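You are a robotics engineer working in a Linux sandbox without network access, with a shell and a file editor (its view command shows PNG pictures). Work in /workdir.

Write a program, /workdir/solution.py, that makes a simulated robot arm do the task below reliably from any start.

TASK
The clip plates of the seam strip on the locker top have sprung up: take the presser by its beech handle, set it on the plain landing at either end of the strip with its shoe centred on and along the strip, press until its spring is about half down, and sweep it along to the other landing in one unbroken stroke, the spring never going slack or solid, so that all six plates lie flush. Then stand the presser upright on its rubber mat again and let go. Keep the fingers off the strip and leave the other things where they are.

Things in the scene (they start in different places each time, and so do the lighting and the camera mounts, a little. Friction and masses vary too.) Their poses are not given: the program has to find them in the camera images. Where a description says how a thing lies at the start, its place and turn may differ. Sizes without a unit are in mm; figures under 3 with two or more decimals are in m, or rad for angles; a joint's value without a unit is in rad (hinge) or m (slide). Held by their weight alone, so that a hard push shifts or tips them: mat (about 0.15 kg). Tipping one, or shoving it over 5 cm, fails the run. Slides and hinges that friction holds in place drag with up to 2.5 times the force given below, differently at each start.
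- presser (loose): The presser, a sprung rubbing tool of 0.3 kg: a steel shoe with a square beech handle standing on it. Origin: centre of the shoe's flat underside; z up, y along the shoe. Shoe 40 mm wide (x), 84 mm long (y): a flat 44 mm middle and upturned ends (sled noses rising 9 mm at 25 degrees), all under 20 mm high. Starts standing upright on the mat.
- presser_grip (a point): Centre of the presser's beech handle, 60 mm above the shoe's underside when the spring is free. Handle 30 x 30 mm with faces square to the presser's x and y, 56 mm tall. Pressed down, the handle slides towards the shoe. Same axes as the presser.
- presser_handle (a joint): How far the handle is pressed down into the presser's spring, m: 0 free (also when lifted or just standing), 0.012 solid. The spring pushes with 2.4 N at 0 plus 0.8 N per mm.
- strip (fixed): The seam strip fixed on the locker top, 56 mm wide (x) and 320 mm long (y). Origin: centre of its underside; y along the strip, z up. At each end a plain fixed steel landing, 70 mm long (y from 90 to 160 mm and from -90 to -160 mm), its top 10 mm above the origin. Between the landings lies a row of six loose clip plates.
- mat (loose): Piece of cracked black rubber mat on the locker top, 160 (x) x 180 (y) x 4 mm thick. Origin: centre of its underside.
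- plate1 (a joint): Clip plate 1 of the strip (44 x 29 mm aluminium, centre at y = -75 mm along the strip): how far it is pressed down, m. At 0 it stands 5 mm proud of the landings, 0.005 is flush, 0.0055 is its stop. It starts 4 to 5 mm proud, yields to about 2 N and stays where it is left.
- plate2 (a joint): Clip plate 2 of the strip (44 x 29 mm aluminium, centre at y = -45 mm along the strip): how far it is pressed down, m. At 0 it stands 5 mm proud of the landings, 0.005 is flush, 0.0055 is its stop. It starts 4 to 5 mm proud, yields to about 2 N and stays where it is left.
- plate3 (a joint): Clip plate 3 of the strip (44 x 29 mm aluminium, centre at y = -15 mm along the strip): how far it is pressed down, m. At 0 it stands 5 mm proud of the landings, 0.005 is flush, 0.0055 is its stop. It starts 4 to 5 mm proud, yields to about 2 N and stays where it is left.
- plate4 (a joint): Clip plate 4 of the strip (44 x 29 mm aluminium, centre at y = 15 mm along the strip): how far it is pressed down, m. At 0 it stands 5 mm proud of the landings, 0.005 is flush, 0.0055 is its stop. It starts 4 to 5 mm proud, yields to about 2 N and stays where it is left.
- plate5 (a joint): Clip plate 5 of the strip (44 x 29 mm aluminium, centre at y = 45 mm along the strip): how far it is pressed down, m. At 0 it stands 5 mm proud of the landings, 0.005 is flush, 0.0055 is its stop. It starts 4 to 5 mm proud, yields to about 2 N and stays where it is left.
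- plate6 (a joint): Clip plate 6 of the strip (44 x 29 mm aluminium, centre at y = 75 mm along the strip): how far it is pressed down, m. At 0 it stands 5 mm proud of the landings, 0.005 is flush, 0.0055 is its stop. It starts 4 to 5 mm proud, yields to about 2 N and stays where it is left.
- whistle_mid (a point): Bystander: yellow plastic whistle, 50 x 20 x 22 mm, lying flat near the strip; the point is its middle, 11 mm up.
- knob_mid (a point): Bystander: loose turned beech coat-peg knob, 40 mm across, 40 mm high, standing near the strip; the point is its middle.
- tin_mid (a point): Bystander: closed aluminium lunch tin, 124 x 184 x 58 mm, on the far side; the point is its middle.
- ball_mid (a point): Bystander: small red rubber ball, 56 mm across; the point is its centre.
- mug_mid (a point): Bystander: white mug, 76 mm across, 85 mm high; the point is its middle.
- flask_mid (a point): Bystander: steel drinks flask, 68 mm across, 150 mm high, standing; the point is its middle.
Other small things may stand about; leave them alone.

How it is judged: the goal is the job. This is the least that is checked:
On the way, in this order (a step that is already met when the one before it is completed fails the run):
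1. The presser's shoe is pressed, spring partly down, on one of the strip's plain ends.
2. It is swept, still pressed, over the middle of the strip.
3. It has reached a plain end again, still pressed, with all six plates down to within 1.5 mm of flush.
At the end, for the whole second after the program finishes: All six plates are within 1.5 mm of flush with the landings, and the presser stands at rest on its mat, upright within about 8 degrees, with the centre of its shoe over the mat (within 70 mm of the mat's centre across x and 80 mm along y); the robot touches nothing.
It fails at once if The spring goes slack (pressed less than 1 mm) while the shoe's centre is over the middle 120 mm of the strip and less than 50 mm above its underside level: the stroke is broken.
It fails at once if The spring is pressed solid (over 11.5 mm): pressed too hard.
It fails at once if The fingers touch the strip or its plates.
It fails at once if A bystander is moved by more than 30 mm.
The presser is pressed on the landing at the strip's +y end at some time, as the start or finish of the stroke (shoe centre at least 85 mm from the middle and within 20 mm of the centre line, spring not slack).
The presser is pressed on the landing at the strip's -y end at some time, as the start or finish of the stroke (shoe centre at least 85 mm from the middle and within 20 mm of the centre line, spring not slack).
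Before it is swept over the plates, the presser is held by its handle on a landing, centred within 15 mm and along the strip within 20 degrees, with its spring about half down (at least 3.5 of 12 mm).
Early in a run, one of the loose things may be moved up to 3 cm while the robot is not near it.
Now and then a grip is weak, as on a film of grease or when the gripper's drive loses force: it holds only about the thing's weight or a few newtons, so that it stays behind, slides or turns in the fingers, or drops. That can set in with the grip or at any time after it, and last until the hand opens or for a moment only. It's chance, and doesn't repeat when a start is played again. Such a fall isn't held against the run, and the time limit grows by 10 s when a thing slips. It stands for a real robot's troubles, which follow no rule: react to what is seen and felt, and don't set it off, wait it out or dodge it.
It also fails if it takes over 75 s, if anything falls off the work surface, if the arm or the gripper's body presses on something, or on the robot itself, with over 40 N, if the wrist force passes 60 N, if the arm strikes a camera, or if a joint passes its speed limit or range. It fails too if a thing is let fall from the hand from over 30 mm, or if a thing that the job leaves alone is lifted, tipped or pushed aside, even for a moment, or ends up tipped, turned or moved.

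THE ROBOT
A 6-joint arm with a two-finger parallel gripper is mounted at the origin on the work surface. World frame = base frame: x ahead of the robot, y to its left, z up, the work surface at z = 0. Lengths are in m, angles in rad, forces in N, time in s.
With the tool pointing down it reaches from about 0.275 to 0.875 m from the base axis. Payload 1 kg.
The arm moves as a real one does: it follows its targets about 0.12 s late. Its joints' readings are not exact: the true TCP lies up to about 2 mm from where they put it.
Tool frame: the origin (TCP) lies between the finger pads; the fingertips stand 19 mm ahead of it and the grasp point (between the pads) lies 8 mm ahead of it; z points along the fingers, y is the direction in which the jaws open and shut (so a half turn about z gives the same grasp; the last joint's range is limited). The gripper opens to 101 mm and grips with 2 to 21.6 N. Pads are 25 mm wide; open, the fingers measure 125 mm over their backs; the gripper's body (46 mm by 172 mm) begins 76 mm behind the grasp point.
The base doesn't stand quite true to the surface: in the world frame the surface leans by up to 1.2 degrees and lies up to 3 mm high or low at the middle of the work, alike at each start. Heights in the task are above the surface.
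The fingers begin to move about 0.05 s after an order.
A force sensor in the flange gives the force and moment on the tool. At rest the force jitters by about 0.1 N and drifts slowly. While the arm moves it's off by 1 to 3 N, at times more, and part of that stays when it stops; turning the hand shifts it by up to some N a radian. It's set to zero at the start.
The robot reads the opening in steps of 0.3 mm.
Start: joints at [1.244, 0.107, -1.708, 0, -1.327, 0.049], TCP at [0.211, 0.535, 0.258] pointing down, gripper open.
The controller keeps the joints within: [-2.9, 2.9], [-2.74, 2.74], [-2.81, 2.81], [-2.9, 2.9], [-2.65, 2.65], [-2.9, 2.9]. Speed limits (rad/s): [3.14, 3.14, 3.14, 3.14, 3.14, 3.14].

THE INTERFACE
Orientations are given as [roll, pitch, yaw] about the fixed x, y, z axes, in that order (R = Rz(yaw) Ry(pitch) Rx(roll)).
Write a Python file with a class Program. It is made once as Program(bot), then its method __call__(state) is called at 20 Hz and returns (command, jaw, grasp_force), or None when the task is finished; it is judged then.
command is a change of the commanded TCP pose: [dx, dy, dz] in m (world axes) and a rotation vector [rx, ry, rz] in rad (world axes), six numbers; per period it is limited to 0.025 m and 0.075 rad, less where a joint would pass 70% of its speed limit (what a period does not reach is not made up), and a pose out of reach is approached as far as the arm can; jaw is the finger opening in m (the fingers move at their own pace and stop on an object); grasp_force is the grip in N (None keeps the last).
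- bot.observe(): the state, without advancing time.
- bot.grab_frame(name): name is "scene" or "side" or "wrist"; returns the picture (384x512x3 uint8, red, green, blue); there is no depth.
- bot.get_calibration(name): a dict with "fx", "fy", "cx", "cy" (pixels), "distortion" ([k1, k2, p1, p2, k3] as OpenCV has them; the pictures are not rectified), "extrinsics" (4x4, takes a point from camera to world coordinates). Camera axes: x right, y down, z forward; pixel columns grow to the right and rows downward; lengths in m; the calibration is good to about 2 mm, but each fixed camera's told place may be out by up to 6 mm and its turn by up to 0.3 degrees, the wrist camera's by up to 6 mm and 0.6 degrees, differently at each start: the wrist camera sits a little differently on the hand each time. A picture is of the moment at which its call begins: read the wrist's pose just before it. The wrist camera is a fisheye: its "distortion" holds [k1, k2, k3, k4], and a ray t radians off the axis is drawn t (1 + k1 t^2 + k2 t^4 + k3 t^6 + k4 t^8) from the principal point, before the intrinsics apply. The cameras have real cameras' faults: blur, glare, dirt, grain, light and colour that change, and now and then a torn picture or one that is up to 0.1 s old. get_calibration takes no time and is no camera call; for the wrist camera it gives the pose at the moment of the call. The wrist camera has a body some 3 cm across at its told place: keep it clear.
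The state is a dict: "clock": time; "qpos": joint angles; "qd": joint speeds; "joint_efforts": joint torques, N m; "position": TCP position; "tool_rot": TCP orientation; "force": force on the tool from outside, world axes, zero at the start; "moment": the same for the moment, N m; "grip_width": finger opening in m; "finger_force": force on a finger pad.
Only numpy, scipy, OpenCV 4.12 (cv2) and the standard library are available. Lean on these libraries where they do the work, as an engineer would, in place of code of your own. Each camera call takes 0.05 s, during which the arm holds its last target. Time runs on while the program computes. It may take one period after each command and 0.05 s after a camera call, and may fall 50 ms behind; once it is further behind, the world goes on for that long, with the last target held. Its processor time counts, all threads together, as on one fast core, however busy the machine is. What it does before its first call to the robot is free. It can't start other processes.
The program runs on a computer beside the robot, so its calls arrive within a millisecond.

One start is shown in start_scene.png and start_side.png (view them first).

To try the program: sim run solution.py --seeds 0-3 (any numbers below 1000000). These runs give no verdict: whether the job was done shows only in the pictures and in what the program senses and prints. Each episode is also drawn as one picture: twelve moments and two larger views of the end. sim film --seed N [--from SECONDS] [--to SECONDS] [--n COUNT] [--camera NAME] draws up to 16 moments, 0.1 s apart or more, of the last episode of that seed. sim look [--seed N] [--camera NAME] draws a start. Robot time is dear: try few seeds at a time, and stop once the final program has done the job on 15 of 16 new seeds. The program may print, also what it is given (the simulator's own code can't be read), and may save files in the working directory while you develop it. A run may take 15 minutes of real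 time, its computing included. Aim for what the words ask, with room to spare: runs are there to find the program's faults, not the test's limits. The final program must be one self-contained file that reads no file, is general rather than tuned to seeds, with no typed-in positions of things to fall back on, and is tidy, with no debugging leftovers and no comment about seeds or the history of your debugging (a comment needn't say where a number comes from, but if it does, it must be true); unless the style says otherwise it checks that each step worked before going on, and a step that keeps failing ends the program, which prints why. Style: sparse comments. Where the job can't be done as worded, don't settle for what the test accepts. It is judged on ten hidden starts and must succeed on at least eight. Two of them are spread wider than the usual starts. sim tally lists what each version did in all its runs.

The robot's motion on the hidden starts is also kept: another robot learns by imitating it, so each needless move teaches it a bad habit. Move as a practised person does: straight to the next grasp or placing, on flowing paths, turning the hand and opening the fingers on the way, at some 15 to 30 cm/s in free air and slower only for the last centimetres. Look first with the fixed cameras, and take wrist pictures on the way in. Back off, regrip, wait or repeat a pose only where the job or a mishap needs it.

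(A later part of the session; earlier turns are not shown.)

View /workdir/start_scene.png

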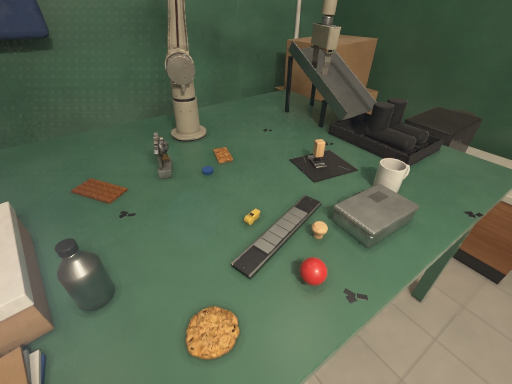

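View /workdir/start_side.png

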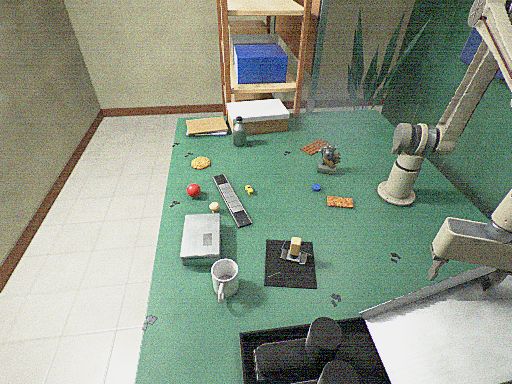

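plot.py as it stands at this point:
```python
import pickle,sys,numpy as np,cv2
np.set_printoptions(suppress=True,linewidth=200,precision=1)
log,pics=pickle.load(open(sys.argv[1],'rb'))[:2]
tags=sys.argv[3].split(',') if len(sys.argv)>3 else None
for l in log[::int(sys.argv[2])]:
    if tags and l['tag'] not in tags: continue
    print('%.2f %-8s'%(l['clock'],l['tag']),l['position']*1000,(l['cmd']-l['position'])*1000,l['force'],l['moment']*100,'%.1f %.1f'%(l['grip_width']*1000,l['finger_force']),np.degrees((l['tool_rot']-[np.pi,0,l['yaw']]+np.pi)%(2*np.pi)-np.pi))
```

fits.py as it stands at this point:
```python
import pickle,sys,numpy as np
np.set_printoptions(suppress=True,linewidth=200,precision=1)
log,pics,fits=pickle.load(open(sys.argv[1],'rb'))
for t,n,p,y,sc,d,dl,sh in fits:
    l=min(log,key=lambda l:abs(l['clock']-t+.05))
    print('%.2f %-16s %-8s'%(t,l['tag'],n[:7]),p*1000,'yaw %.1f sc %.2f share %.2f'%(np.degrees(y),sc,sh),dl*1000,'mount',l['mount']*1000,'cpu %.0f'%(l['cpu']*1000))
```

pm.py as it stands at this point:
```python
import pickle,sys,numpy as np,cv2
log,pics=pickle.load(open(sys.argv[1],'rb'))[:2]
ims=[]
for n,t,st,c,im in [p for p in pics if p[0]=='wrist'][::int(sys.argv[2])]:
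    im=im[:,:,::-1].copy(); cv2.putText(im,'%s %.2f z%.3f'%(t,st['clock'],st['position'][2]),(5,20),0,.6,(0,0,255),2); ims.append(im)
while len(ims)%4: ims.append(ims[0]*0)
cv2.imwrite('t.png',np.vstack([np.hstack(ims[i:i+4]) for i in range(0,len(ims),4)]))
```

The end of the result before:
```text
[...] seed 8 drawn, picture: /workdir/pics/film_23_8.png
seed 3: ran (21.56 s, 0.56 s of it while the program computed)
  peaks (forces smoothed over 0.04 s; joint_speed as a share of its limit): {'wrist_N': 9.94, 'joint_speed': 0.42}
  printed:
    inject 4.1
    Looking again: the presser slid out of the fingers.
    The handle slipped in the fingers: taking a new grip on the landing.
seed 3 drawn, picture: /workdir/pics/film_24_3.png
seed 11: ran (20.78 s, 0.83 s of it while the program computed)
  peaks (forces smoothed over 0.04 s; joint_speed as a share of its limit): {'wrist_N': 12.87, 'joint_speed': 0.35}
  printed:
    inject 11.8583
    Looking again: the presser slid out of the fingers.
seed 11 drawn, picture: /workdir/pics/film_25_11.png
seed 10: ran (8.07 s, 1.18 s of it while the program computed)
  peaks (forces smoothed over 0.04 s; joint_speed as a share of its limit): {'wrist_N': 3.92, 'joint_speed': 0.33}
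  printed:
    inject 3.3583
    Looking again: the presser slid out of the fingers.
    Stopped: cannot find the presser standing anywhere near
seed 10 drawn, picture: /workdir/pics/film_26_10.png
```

```bash
cd /workdir; python3 plot.py d/r10y.pkl 2 | sed -n 22,70p; python3 fits.py d/r10y.pkl | tail -8; python3 fits.py d/r3d.pkl | sed -n 6,24p;  python3 plot.py d/r8s.pkl 2 sweep.stroke | head -36; python3 plot.py d/r7w.pkl 1 | sed -n 50,90p; python3 pm.py d/r10y.pkl 1
```

View /workdir/t.png

```text
2.86 pick.close_jaws [464.9 276.8  85.5] [-0.1  0.1  0.1] [ 0.  -0.1 -0.2] [-2.7  1.9  0. ] 61.3 0.0 [-0.6 -0.9  0. ]
2.96 pick.close_jaws [465.2 277.1  85.7] [-0.5 -0.2 -0.1] [ 0.3 -0.   0.3] [-0.8  1.2 -0.8] 47.6 0.0 [-0.7 -1.   0.1]
3.06 pick.close_jaws [465.2 277.1  85.6] [-0.4 -0.1 -0. ] [-0.1 -0.3 -0.1] [-0.9  1.8 -0.8] 33.3 0.0 [-0.7 -1.   0.1]
3.16 pick.close_jaws [465.1 277.   85.5] [-0.4 -0.   0.1] [ 0.1 -0.3 -0.1] [-2.6  1.  -0.6] 30.0 21.4 [-0.7 -1.   0.1]
3.26 sweep.set_down [465.1 277.   85.5] [-0.4 -0.   4.6] [-0.  -0.1  0. ] [-2.9  1.5 -0.6] 30.0 21.4 [-0.7 -1.   1.2]
3.36 sweep.set_down [464.9 276.8  85.6] [ 0.1 -0.3 23.6] [ 1.3  0.5 -3.3] [  3.5 -17.8  -0.5] 30.0 21.4 [-0.6 -1.   5.6]
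3.51 sweep.set_down [460.5 274.5  94. ] [ 5.9 -1.7 32.3] [-1.1 -0.2 -2.5] [ 1.8 18.   1.3] 32.3 0.6 [-0.1 -0.5  7.3]
3.61 sweep.set_down [462.1 274.5 111.7] [ 10.3 -16.1  34.5] [-1.3  0.4 -1.2] [ 4.6 14.8  0.7] 33.9 0.3 [-0.2 -0.7 11.4]
3.76 sweep.set_down [469.5 267.4 137.9] [  8.5 -22.7  15.2] [1.9 1.4 2.2] [10.4 -2.8 -0.2] 33.9 0.0 [-0.4 -1.3 10.5]
3.86 sweep.set_down [472.6 253.7 146.8] [ 15.6 -33.1   9.4] [-0.6 -1.3  0.4] [-9.7  5.2  0.1] 33.9 0.0 [-0.2 -1.  12.8]
4.01 sweep.set_down [482.5 233.2 154.6] [ 13.1 -29.6   1.5] [-0.1  2.5  0.3] [4.  2.  0.7] 33.9 0.0 [-0.1 -1.2 12.6]
4.11 sweep.set_down [489.4 215.  154.8] [ 16.5 -36.3   1.1] [ 1.5  1.3 -1.4] [-10.8   0.4   1. ] 33.9 0.0 [ 0.1 -1.  13.9]
4.26 sweep.set_down [499.8 190.6 154.9] [ 12.9 -28.4   0.9] [-0.1  2.2  0.2] [1.4 2.7 1.2] 31.0 0.0 [ 0.3 -1.  12.7]
4.36 find_presser.open_jaws [506.9 173.4 154.9] [ 11.  -23.4   0.8] [ 0.4  0.  -1. ] [-10.1   0.7   1.4] 18.6 0.0 [ 0.4 -1.   9.6]
4.51 find_presser.open_jaws [516.4 150.3 154.6] [ 1.5 -0.4  1.2] [ 1.5 -1.4 -0.1] [-22.5  -4.3  -0.4] 7.8 0.0 [ 0.4 -0.9  1.1]
4.61 find_presser.open_jaws [516.2 150.8 154.5] [ 1.6 -0.8  1.2] [ 1.   1.6 -0.5] [-0.1  4.7  0. ] 20.2 0.0 [ 0.6 -0.9  0.3]
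4.71 find_presser.open_jaws [517.1 150.4 155.1] [ 0.8 -0.5  0.7] [ 1.   1.4 -0.6] [-2.8  2.5  0.4] 34.2 0.0 [ 0.6 -1.   0.1]
4.81 find_presser [517.3 150.3 155.2] [ 0.5 -0.4  2.1] [ 1.   1.1 -0.5] [-4.6  1.6 -0.6] 48.6 0.0 [ 0.6 -1.   0.1]
4.91 find_presser [517.3 150.5 155.2] [ 0.5 -0.5  9.5] [ 0.9  1.7 -0.7] [-0.8  2.9 -0. ] 62.9 0.0 [ 0.6 -0.9  0.1]
5.01 find_presser [516.6 149.8 157.6] [ 0.8  1.1 19.4] [ 0.6  1.  -1.2] [-3.2  4.4  1.5] 69.1 0.0 [ 0.5 -0.7  0.1]
5.11 find_presser [516.8 149.9 167.3] [-0.7  3.7 18.8] [ 1.   0.8 -1.7] [-2.6  4.3  0.5] 69.8 0.0 [ 0.6 -0.8  0. ]
5.21 find_presser [518.1 151.5 180.9] [-4.   6.1  9.8] [ 0.6  1.6 -0.2] [-3.9  1.   0.1] 70.1 0.0 [ 0.6 -1.2 -0. ]
5.31 find_presser [516.7 154.9 188.9] [-4.5  6.5  2.9] [1.3 1.1 0.3] [-2.7  3.9  2. ] 70.1 0.0 [ 0.6 -1.2 -0. ]
5.41 find_presser [513.9 158.9 191.1] [-3.   5.2  0.7] [ 1.3  1.9 -0.6] [-3.2  6.4  2. ] 70.1 0.0 [ 0.6 -1.1  0. ]
5.51 find_presser [512.4 162.5 191.8] [-1.8  2.3 -0. ] [ 1.5  1.7 -0.2] [-1.8  4.2  0.6] 70.1 0.0 [ 0.6 -1.1  0. ]
5.94 find_presser [510.6 164.6 191.2] [-0.1  0.1  0.6] [1.1 1.5 0. ] [-2.9  2.9  0. ] 70.1 0.0 [ 0.6 -1.   0. ]
4.16 sweep.set_down   strip_m  [526.6 -66.   -1. ] yaw -15.0 sc 0.36 share 1.00 [-1.2  0.  -0. ] mount [-3.7 -3.7  4.5] cpu 57
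4.41 find_presser.open_jaws strip_m  [525.4 -65.7  -1. ] yaw -15.0 sc 0.41 share 0.90 [-1.2  0.  -0. ] mount [-3.7 -3.7  4.5] cpu 56
5.89 find_presser     presser  [528.1 175.2   6.2] yaw -70.0 sc 0.23 share 1.00 [17.5 10.5  0. ] mount [-3.7 -3.7  4.5] cpu 649
5.89 find_presser     presser  [524.  178.6 -38.2] yaw -72.8 sc 0.28 share 1.00 [ -4.3  -3.5 -44.4] mount [-3.7 -3.7  4.5] cpu 649
6.29 find_presser     presser  [528.1 175.2   6.2] yaw -70.0 sc 0.22 share 1.00 [17.5 10.5  0. ] mount [-3.7 -3.7  4.5] cpu 753
6.29 find_presser     presser  [524.5 176.7 -34.2] yaw -73.9 sc 0.27 share 1.00 [ -2.3  -3.6 -40.4] mount [-3.7 -3.7  4.5] cpu 753
6.78 find_presser     presser  [479.1 164.8   5.3] yaw -70.0 sc 0.22 share 1.00 [-31.5   0.   -0. ] mount [-3.7 -3.7  4.5] cpu 753
6.78 find_presser     presser  [482.1 167.9   9.4] yaw -70.9 sc 0.27 share 1.00 [-2.  4.  4.] mount [-3.7 -3.7  4.5] cpu 753
3.95 sweep.set_down   strip_m  [ 498.8 -206.5   -3.2] yaw 5.5 sc 0.18 share 0.46 [ 6.   4.7 -0. ] mount [ 1.  -0.  -1.5] cpu 54
4.45 sweep.set_down   strip_m  [ 493.9 -210.2   -3.3] yaw 4.2 sc 0.26 share 0.55 [-5.2 -3.3  0. ] mount [ 1.  -0.  -1.5] cpu 41
4.70 find_presser.open_jaws strip_m  [ 492.7 -211.1   -3.4] yaw 4.0 sc 0.34 share 0.70 [-1.3 -0.8 -0. ] mount [ 1.  -0.  -1.5] cpu 63
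6.21 pick             presser  [435.2  60.    3.3] yaw 60.0 sc 0.33 share 0.90 [-28.  70.  -0.] mount [ 1.   0.  -1.5] cpu 0
6.21 pick             presser  [436.1  57.1  11.2] yaw 63.0 sc 0.49 share 0.91 [-1.9 -2.2  7.9] mount [ 1.   0.  -1.5] cpu 0
6.41 pick             presser  [436.1  57.1  11.2] yaw 63.0 sc 0.49 share 0.90 [0. 0. 0.] mount [ 1.1  0.  -1.5] cpu 54
6.66 pick             presser  [435.4  57.5  11.2] yaw 62.0 sc 0.44 share 1.00 [-0.   0.8 -0. ] mount [ 1.1  0.  -1.5] cpu 72
6.91 pick             presser  [435.7  58.1  11.2] yaw 62.0 sc 0.42 share 1.00 [ 0.8 -0.   0. ] mount [ 1.1  0.  -1.5] cpu 59
7.16 pick             presser  [436.1  58.1  11.2] yaw 62.0 sc 0.41 share 1.00 [ 0.8 -0.   0. ] mount [ 1.1  0.  -1.5] cpu 67
7.41 pick             presser  [435.1  58.5  11.3] yaw 63.0 sc 0.39 share 1.00 [-0.   0.8  0. ] mount [ 1.1  0.  -1.5] cpu 87
7.66 pick             presser  [435.1  58.5  11.3] yaw 62.0 sc 0.40 share 1.00 [-0.   0.8  0. ] mount [ 1.1  0.  -1.5] cpu 80
8.76 sweep.set_down   strip_m  [ 496.1 -213.3   -3.3] yaw 4.0 sc 0.13 share 0.66 [ 2.  -3.2  0. ] mount [ 1.1  0.  -1.5] cpu 57
9.01 sweep.set_down   strip_m  [ 496.  -210.8   -3.3] yaw 5.0 sc 0.33 share 0.91 [ 2.  -0.7  0. ] mount [ 1.1  0.  -1.5] cpu 52
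9.26 sweep.set_down   strip_m  [ 493.2 -211.6   -3.3] yaw 4.2 sc 0.33 share 0.77 [-0.8 -0.7  0. ] mount [ 1.1  0.  -1.5] cpu 53
9.51 sweep.set_down   strip_m  [ 492.  -211.2   -3.4] yaw 3.5 sc 0.40 share 0.77 [-1.3 -0.   0. ] mount [ 1.1  0.  -1.5] cpu 47
9.76 sweep.set_down   strip_m  [ 492.  -211.    -3.4] yaw 3.7 sc 0.37 share 0.69 [-1.2  0.2 -0. ] mount [ 1.1  0.  -1.5] cpu 53
10.46 sweep.pick       presser  [484.9 -86.5   8.1] yaw 4.1 sc 0.48 share 0.99 [-0.8 -0.8  0. ] mount [ 1.1  0.  -1.5] cpu 73
10.71 sweep.pick       presser  [484.9 -86.5   8.1] yaw 5.1 sc 0.48 share 1.00 [0. 0. 0.] mount [ 1.1  0.  -1.5] cpu 67
17.16 put_back.set_down mat_mod  [350.5 315.4   1.4] yaw -11.0 sc 0.31 share 0.54 [-6.8 -0.8  0. ] mount [ 1.1  0.  -1.5] cpu 72
6.86 sweep.stroke [437.2 -49.9  81.6] [-1.7 -1.6 -2.4] [-3.8  4.2  6.5] [-13.   30.7  -7.3] 30.0 21.4 [ 0.4 -1.2  0.1]
6.96 sweep.stroke [437.3 -49.9  81.4] [-0.5 -6.7 -2.2] [-3.5  5.4  7.2] [ 1.5 31.5 -8.8] 30.0 21.4 [ 0.4 -1.2  0.1]
7.06 sweep.stroke [437.7 -51.3  80.9] [  1.  -13.3  -1.6] [-3.5  8.3  6.9] [69.1 25.7 -5.4] 30.0 21.4 [ 0.7 -1.3  0.1]
7.16 sweep.stroke [439.2 -56.3  80.8] [  1.6 -17.1  -1.5] [-3.2  8.7  7.3] [76.3 25.1 -3.3] 30.0 21.4 [ 0.7 -1.3  0.1]
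7.26 sweep.stroke [441.9 -66.   81. ] [  1.1 -16.1  -1.9] [-2.6  5.7  5.4] [16.8  9.9 -7. ] 30.0 21.4 [ 0.5 -1.4  0.2]
7.36 sweep.stroke [444.2 -74.7  81.2] [  0.9 -16.1  -2.3] [-3.1  6.7  6.5] [33.  13.1 -5. ] 30.0 21.4 [ 0.5 -1.4  0.2]
7.46 sweep.stroke [445.9 -82.1  80.6] [  1.4 -17.5  -1.7] [-3.6  9.   7.9] [83.3 19.5 -2.8] 30.0 21.4 [ 0.7 -1.3  0.1]
7.56 sweep.stroke [447.5 -90.3  80.1] [  1.9 -18.   -1. ] [-3.9 10.6  7.6] [86.3 18.7 -4.3] 30.0 21.4 [ 0.8 -1.3  0.1]
7.66 sweep.stroke [ 451.  -101.9   80.9] [  0.5 -15.2  -1.9] [-3.3  6.   6.6] [ 8.   8.4 -6.3] 30.0 21.4 [ 0.4 -1.4  0.2]
7.76 sweep.stroke [ 452.9 -109.7   80.7] [  0.8 -16.1  -1.7] [-2.7  8.3  7.3] [59.3  3.4 -4.5] 30.0 21.4 [ 0.5 -1.4  0.1]
7.86 sweep.stroke [ 454.1 -117.    80.2] [  1.7 -17.5  -1. ] [-3.6  8.9  7.4] [77.8 12.6 -3.4] 30.0 21.4 [ 0.7 -1.3  0.1]
7.96 sweep.stroke [ 456.9 -128.    80.5] [  1.1 -15.3  -1.5] [-4.   5.7  6.8] [19.2  6.3 -2.8] 30.0 21.4 [ 0.5 -1.3  0.2]
8.06 sweep.stroke [ 459.4 -136.1   80.6] [  0.7 -16.   -1.6] [-2.7  7.1  6.6] [49.8  4.1 -2. ] 30.0 21.4 [ 0.5 -1.4  0.2]
8.16 sweep.stroke [ 459.7 -143.3   78.6] [  2.5 -17.5  -0.2] [-2.2  7.6  3.1] [59.4  3.1 -2.5] 30.0 2.1 [ 0.7 -1.2  0.1]
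8.26 sweep.stroke [ 459.9 -153.3   76.7] [  4.5 -16.2   0.5] [-2.6  5.   1.6] [ 7.4  8.2 -3.4] 30.0 2.0 [ 0.6 -0.9  0.3]
8.36 sweep.stroke [ 463.3 -163.5   77. ] [  3.3 -14.7  -1. ] [-2.2  6.1  2.5] [16.   4.3 -6.2] 30.0 2.0 [ 0.5 -1.   0.1]
8.46 sweep.stroke [ 464.8 -171.3   75.8] [  3.9 -15.7  -1. ] [-2.6  7.8  3.2] [50.8 13.5 -4.6] 30.0 2.0 [ 0.7 -0.9  0.1]
8.56 sweep.stroke [ 467.1 -181.3   74.4] [  3.8 -14.4  -0.8] [-3.4  5.3  2.9] [ 8.4  7.8 -2.7] 30.0 2.0 [ 0.5 -1.   0.2]
8.66 sweep.stroke [ 470.1 -190.7   74.3] [  3.  -13.7  -1.6] [-2.9  6.3  3.7] [19.8  7.8 -6.9] 30.0 2.0 [ 0.4 -1.1  0. ]
8.76 sweep.stroke [ 471.6 -198.3   72.9] [  3.6 -14.8  -1.2] [-3.1  8.5  3.7] [55.  13.6 -5.3] 30.0 2.0 [ 0.6 -1.  -0. ]
8.86 sweep.stroke [ 472.7 -206.3   70.8] [  4.6 -15.6  -0.2] [-2.8  8.6  3.6] [63.6 13.1 -2.1] 30.0 2.1 [ 0.7 -0.9  0.1]
8.96 sweep.stroke [ 476.1 -217.6   70.6] [  3.4 -13.   -1.3] [-1.7  4.2  3.4] [ 4.7 13.3 -5.6] 30.0 2.0 [ 0.4 -1.   0.1]
9.06 sweep.stroke [ 478.7 -225.7   69.8] [  2.9 -13.7  -1.5] [-2.2  6.1  4. ] [23.   5.7 -4.3] 30.0 2.0 [ 0.4 -1.1  0. ]
9.16 sweep.stroke [ 480.5 -233.7   68.6] [  3.3 -14.4  -1.2] [-2.2  7.   3.8] [70.4  5.6 -3.8] 30.0 2.0 [ 0.6 -1.  -0. ]
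9.26 sweep.stroke [ 481.1 -239.4   65.9] [  4.8 -17.4   0.3] [-3.3 10.6  3.3] [94.5 11.8 -4.5] 40.8 2.1 [ 0.9 -0.9  0. ]
9.36 sweep.stroke [ 483.3 -249.5   65.3] [  4.8 -16.   -0.1] [-3.1  9.2  4.1] [81.8 25.  -4.2] 62.3 2.0 [ 0.8 -0.8  0. ]
9.46 sweep.stroke [ 485.5 -258.7   64.3] [  4.8 -15.5  -0.2] [-4.1  8.7  3.3] [85.  29.6 -3.3] 81.5 2.0 [ 0.7 -0.8  0.1]
9.56 sweep.stroke [ 488.5 -268.7   63.3] [  3.9 -14.   -0.4] [-3.5  7.   2.1] [51.1 12.5 -4.3] 92.9 1.3 [ 0.5 -1.   0.1]
9.66 sweep.stroke [ 490.8 -279.9   62. ] [ 3.1 -8.8 -0.3] [-2.9  4.1  0.2] [ 1.3  4.4 -6.1] 64.2 0.1 [ 0.3 -1.   0. ]
9.76 sweep.stroke [ 492.4 -286.    60.9] [ 1.7 -4.   0.2] [-2.2  5.9  0.2] [ 9.   3.9 -6.8] 35.5 0.1 [ 0.4 -1.  -0. ]
9.86 sweep.stroke [ 493.9 -291.5   60.5] [0.3 1.5 0.5] [-2.4  3.8  0.5] [-11.2   5.8  -6.6] 30.0 2.0 [ 0.3 -1.  -0. ]
12.31 sweep.stroke [ 496.2 -292.6   77.5] [-2.1  3.4 -2.6] [-3.5  5.6  6.6] [23.8 29.2 -4.4] 30.0 21.4 [ 0.4 -1.1  0.1]
12.41 sweep.stroke [ 496.2 -292.6   77.4] [-3.3  8.4 -2.3] [-3.4  4.5  6.9] [16.4 27.7 -3.5] 30.0 21.4 [ 0.3 -1.2  0.1]
12.51 sweep.stroke [ 496.1 -292.    77.8] [-5.2 15.8 -2.8] [-2.8  2.1  6.2] [-29.2  21.   -3.9] 30.0 21.4 [-0.  -1.3  0.1]
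12.61 sweep.stroke [ 496.1 -286.3   78.5] [-7.3 18.9 -3.8] [-2.   2.5  5.6] [-23.4   4.   -4.8] 30.0 21.4 [-0.1 -1.5  0. ]
12.71 sweep.stroke [ 494.2 -277.9   78.5] [-7.5 19.2 -3.9] [-2.   2.7  5.5] [-21.8   2.5  -4.6] 30.0 21.4 [-0.1 -1.5  0. ]
3.38 pick.close_jaws [495.7 285.3  86.7] [-0.5  0.  -0.5] [-2.5 -3.7  0.3] [-9.4  7.9 -7.1] 66.8 0.0 [ 1.2  0.2 -0.1]
3.42 pick.close_jaws [495.4 285.2  86. ] [-0.1  0.1  0.1] [-2.9 -3.5  0.4] [-8.   8.1 -5.3] 61.3 0.0 [ 1.1  0.2 -0. ]
3.48 pick.close_jaws [495.4 285.2  86. ] [-0.2  0.   0.1] [-2.5 -3.6 -0.1] [-9.2  7.7 -5.7] 54.4 0.0 [1.1 0.2 0. ]
3.52 pick.close_jaws [495.7 285.4  86.3] [-0.5 -0.1 -0.1] [-2.6 -3.3  0.2] [-8.5  8.3 -6. ] 47.6 0.0 [1.2 0.2 0. ]
3.58 pick.close_jaws [495.8 285.5  86.3] [-0.6 -0.2 -0.2] [-3.1 -3.3  0. ] [-8.1  6.9 -5.7] 40.4 0.0 [1.2 0.2 0. ]
3.62 pick.close_jaws [495.6 285.4  86.1] [-0.4 -0.1 -0. ] [-2.8 -3.5 -0.1] [-9.4  8.7 -5.3] 33.3 0.0 [1.2 0.2 0. ]
3.67 pick.close_jaws [495.1 285.   86. ] [0.2 0.3 0.2] [-3.  -3.9  0.8] [-17.7  26.1  -9.1] 30.0 2.0 [ 1.1  0.2 -0. ]
3.73 pick.close_jaws [495.1 285.   86. ] [0.2 0.3 0.1] [-3.8 -4.2  1. ] [-16.6  20.1  -7.2] 30.0 2.0 [1.1 0.2 0. ]
3.77 sweep.set_down [495.1 285.   86. ] [0.2 0.3 1.6] [-3.3 -3.9  0.6] [-15.8  22.2  -7.2] 30.0 2.0 [ 1.1  0.2 -0.2]
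3.83 sweep.set_down [495.1 285.   86. ] [0.2 0.3 4.6] [-3.3 -4.   0.3] [-19.2  22.3  -7.9] 30.0 2.0 [ 1.1  0.2 -0.6]
3.88 sweep.set_down [495. 285.  86.] [ 0.2  0.3 12.5] [-3.2 -3.9  0.1] [-12.2  18.7  -9.8] 30.0 2.0 [ 1.1  0.2 -1.7]
3.92 sweep.set_down [495.  285.   86.1] [ 0.4 -0.2 23.7] [-2.7 -3.6 -1.8] [-3.1 -2.  -7.9] 30.0 2.0 [ 1.1  0.2 -3.1]
4.03 sweep.set_down [490.9 282.5  89.6] [ 4.9  0.9 29. ] [-3.2 -3.8 -4.7] [-17.8  24.6  -5.1] 30.0 2.0 [ 0.4  0.2 -3.4]
4.08 sweep.set_down [490.4 282.3  93.7] [ 6.1 -2.  34.9] [-3.  -3.6 -5.4] [-15.2  18.2  -5.6] 30.3 2.0 [ 0.3  0.2 -4.3]
4.12 sweep.set_down [490.8 282.4 100.5] [  8.3 -13.   43.4] [-3.7 -4.9 -6. ] [-2.2  3.2 -6.6] 30.3 2.0 [ 0.4  0.2 -6.6]
4.17 sweep.set_down [491.9 282.2 110.7] [ 11.3 -30.1  42.7] [-2.7 -3.3 -3.9] [-0.8 12.4 -7.2] 30.0 2.1 [ 0.6  0.2 -9.1]
4.28 sweep.set_down [495.9 273.6 134.3] [ 10.4 -34.3  21.7] [-2.4 -4.7 -2.5] [-17.   21.8  -6.5] 30.0 2.0 [ 0.9  0.1 -8.3]
4.33 sweep.set_down [499.5 268.7 143.2] [  9.9 -42.5  13.4] [-2.  -1.6 -1.9] [ 3.7 -1.5 -4.4] 30.0 2.0 [ 1.3  0.  -9.1]
4.38 sweep.set_down [501.9 259.9 149.2] [ 12.3 -53.4   7.2] [-1.5 -0.1 -2.8] [30.3  3.8 -4.7] 30.6 2.0 [  1.5   0.1 -10.6]
4.42 sweep.set_down [505.1 245.2 153.9] [ 13.6 -57.9   2.4] [-0.7 -4.3 -1.9] [-0.2  7.9 -6.1] 30.3 2.0 [  1.3  -0.1 -12. ]
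4.53 sweep.set_down [512.1 215.4 156.2] [  9.6 -40.8  -0.2] [-2.5 -6.  -3.1] [-32.1  -1.4  -4.6] 30.0 1.9 [  1.1  -0.4 -10.4]
4.58 sweep.set_down [514.5 205.2 155.2] [ 10.3 -43.5   0.8] [-1.5 -2.8 -2.9] [-22.4   7.6  -3.1] 30.3 2.0 [  1.1  -0.5 -10.7]
4.62 sweep.set_down [516.3 194.3 154.1] [ 13.1 -52.    1.7] [-3.  -0.9 -4.2] [19.3  6.6 -2.7] 30.3 2.0 [  1.3  -1.  -11.3]
4.67 sweep.set_down [519.7 179.6 154.3] [ 15.  -56.5   0.9] [-2.  -4.  -3.4] [-1.4  4.5 -3.9] 30.6 1.9 [  1.3  -2.  -11.7]
4.78 sweep.set_down [525.4 150.6 154.8] [ 12.8 -40.6  -1.4] [-1.7 -5.1 -3.3] [-35.9  12.2  -7.4] 30.0 2.0 [ 1.1 -3.6 -8.3]
4.83 sweep.set_down [528.4 141.1 154.3] [ 13.2 -43.6  -4.7] [-2.1 -2.5 -4.1] [-13.8  13.   -3.9] 30.6 1.9 [ 1.2 -4.1 -8. ]
4.88 sweep.set_down [531.3 130.7 153.7] [ 13.8 -46.7 -13. ] [-3.2 -1.4 -3.6] [19.7 22.5 -1.5] 30.0 2.2 [ 1.3 -4.6 -6.6]
4.92 sweep.set_down [536.2 115.6 153.1] [  9.9 -38.  -22.4] [-1.4 -4.1 -2. ] [-2.   9.3 -2.1] 31.0 1.9 [ 1.2 -5.3 -4.1]
5.03 sweep.set_down [543.5  91.  145.7] [  2.7 -15.  -20.7] [ 0.3 -4.8 -2.3] [-33.2   3.5  -5.6] 30.3 2.0 [ 0.9 -6.2 -0.9]
5.08 sweep.set_down [543.4  83.8 139.6] [  2.7  -8.6 -19.5] [-1.3 -3.9 -2.6] [-29.8  16.1  -5.3] 31.0 1.9 [ 0.8 -6.2 -0.3]
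5.12 sweep.set_down [544.5  80.4 133.4] [  1.6  -5.5 -19.4] [-0.9 -2.7 -2.5] [-16.1  16.7  -4. ] 31.3 1.8 [ 0.9 -6.3  0. ]
5.17 find_presser.open_jaws [545.5  76.9 127.2] [  0.6  -2.  -13.2] [ 0.1 -5.3 -3.3] [-23.8   8.7  -5.6] 30.6 1.8 [ 0.9 -6.5  0. ]
5.28 find_presser.open_jaws [546.7  76.4 119.2] [-0.6 -1.6 -5.2] [-2.6 -1.9  4.1] [47.1 27.2  1.5] 9.1 19.2 [ 1.1 -6.7 -0.1]
5.33 find_presser.open_jaws [549.6  77.1 120.1] [-3.5 -2.2 -6.1] [-2.9 -1.2  5.5] [19.2 30.1 -2.8] 12.4 2.6 [ 1.2 -7.   0.1]
5.38 find_presser.open_jaws [550.3  75.5 120.3] [-4.1 -0.6 -6.3] [-2.5 -4.3  6.1] [-6.5 25.  -3.2] 17.9 2.6 [ 1.1 -7.2  0.1]
5.42 find_presser.open_jaws [550.1  76.  119.2] [-3.9 -1.2 -5.2] [-2.1 -2.6  5.6] [ 7.  18.1 -2.5] 24.8 2.9 [ 1.1 -7.2  0.1]
5.47 find_presser.open_jaws [549.9  76.3 119.1] [-3.8 -1.5 -5.1] [-2.2 -2.8  6. ] [-14.5  21.4  -3.3] 31.6 2.6 [ 1.1 -7.2  0.2]
5.53 find_presser.open_jaws [550.4  74.7 119.7] [-4.3  0.2 -5.7] [-2.1 -4.5  6.1] [-20.3  22.2  -4.5] 38.8 2.3 [ 1.  -7.2  0.1]
5.58 find_presser.open_jaws [550.9  74.9 119.5] [-4.7 -0.1 -5.5] [-1.7 -4.1  5.5] [-22.1  11.1  -4.9] 46.0 2.3 [ 1.  -7.3  0.1]
5.62 find_presser [550.8  75.5 119.4] [-4.7 -0.6 -3.9] [-1.5 -4.   5.4] [-14.4   5.1  -5.4] 53.1 2.2 [ 1.1 -7.3  0.1]
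5.67 find_presser [551.   75.  119.6] [-4.9 -0.2 -1.1] [-1.4 -4.4  5. ] [-15.6   8.7  -4. ] 60.3 1.9 [ 1.1 -7.3  0.1]
```

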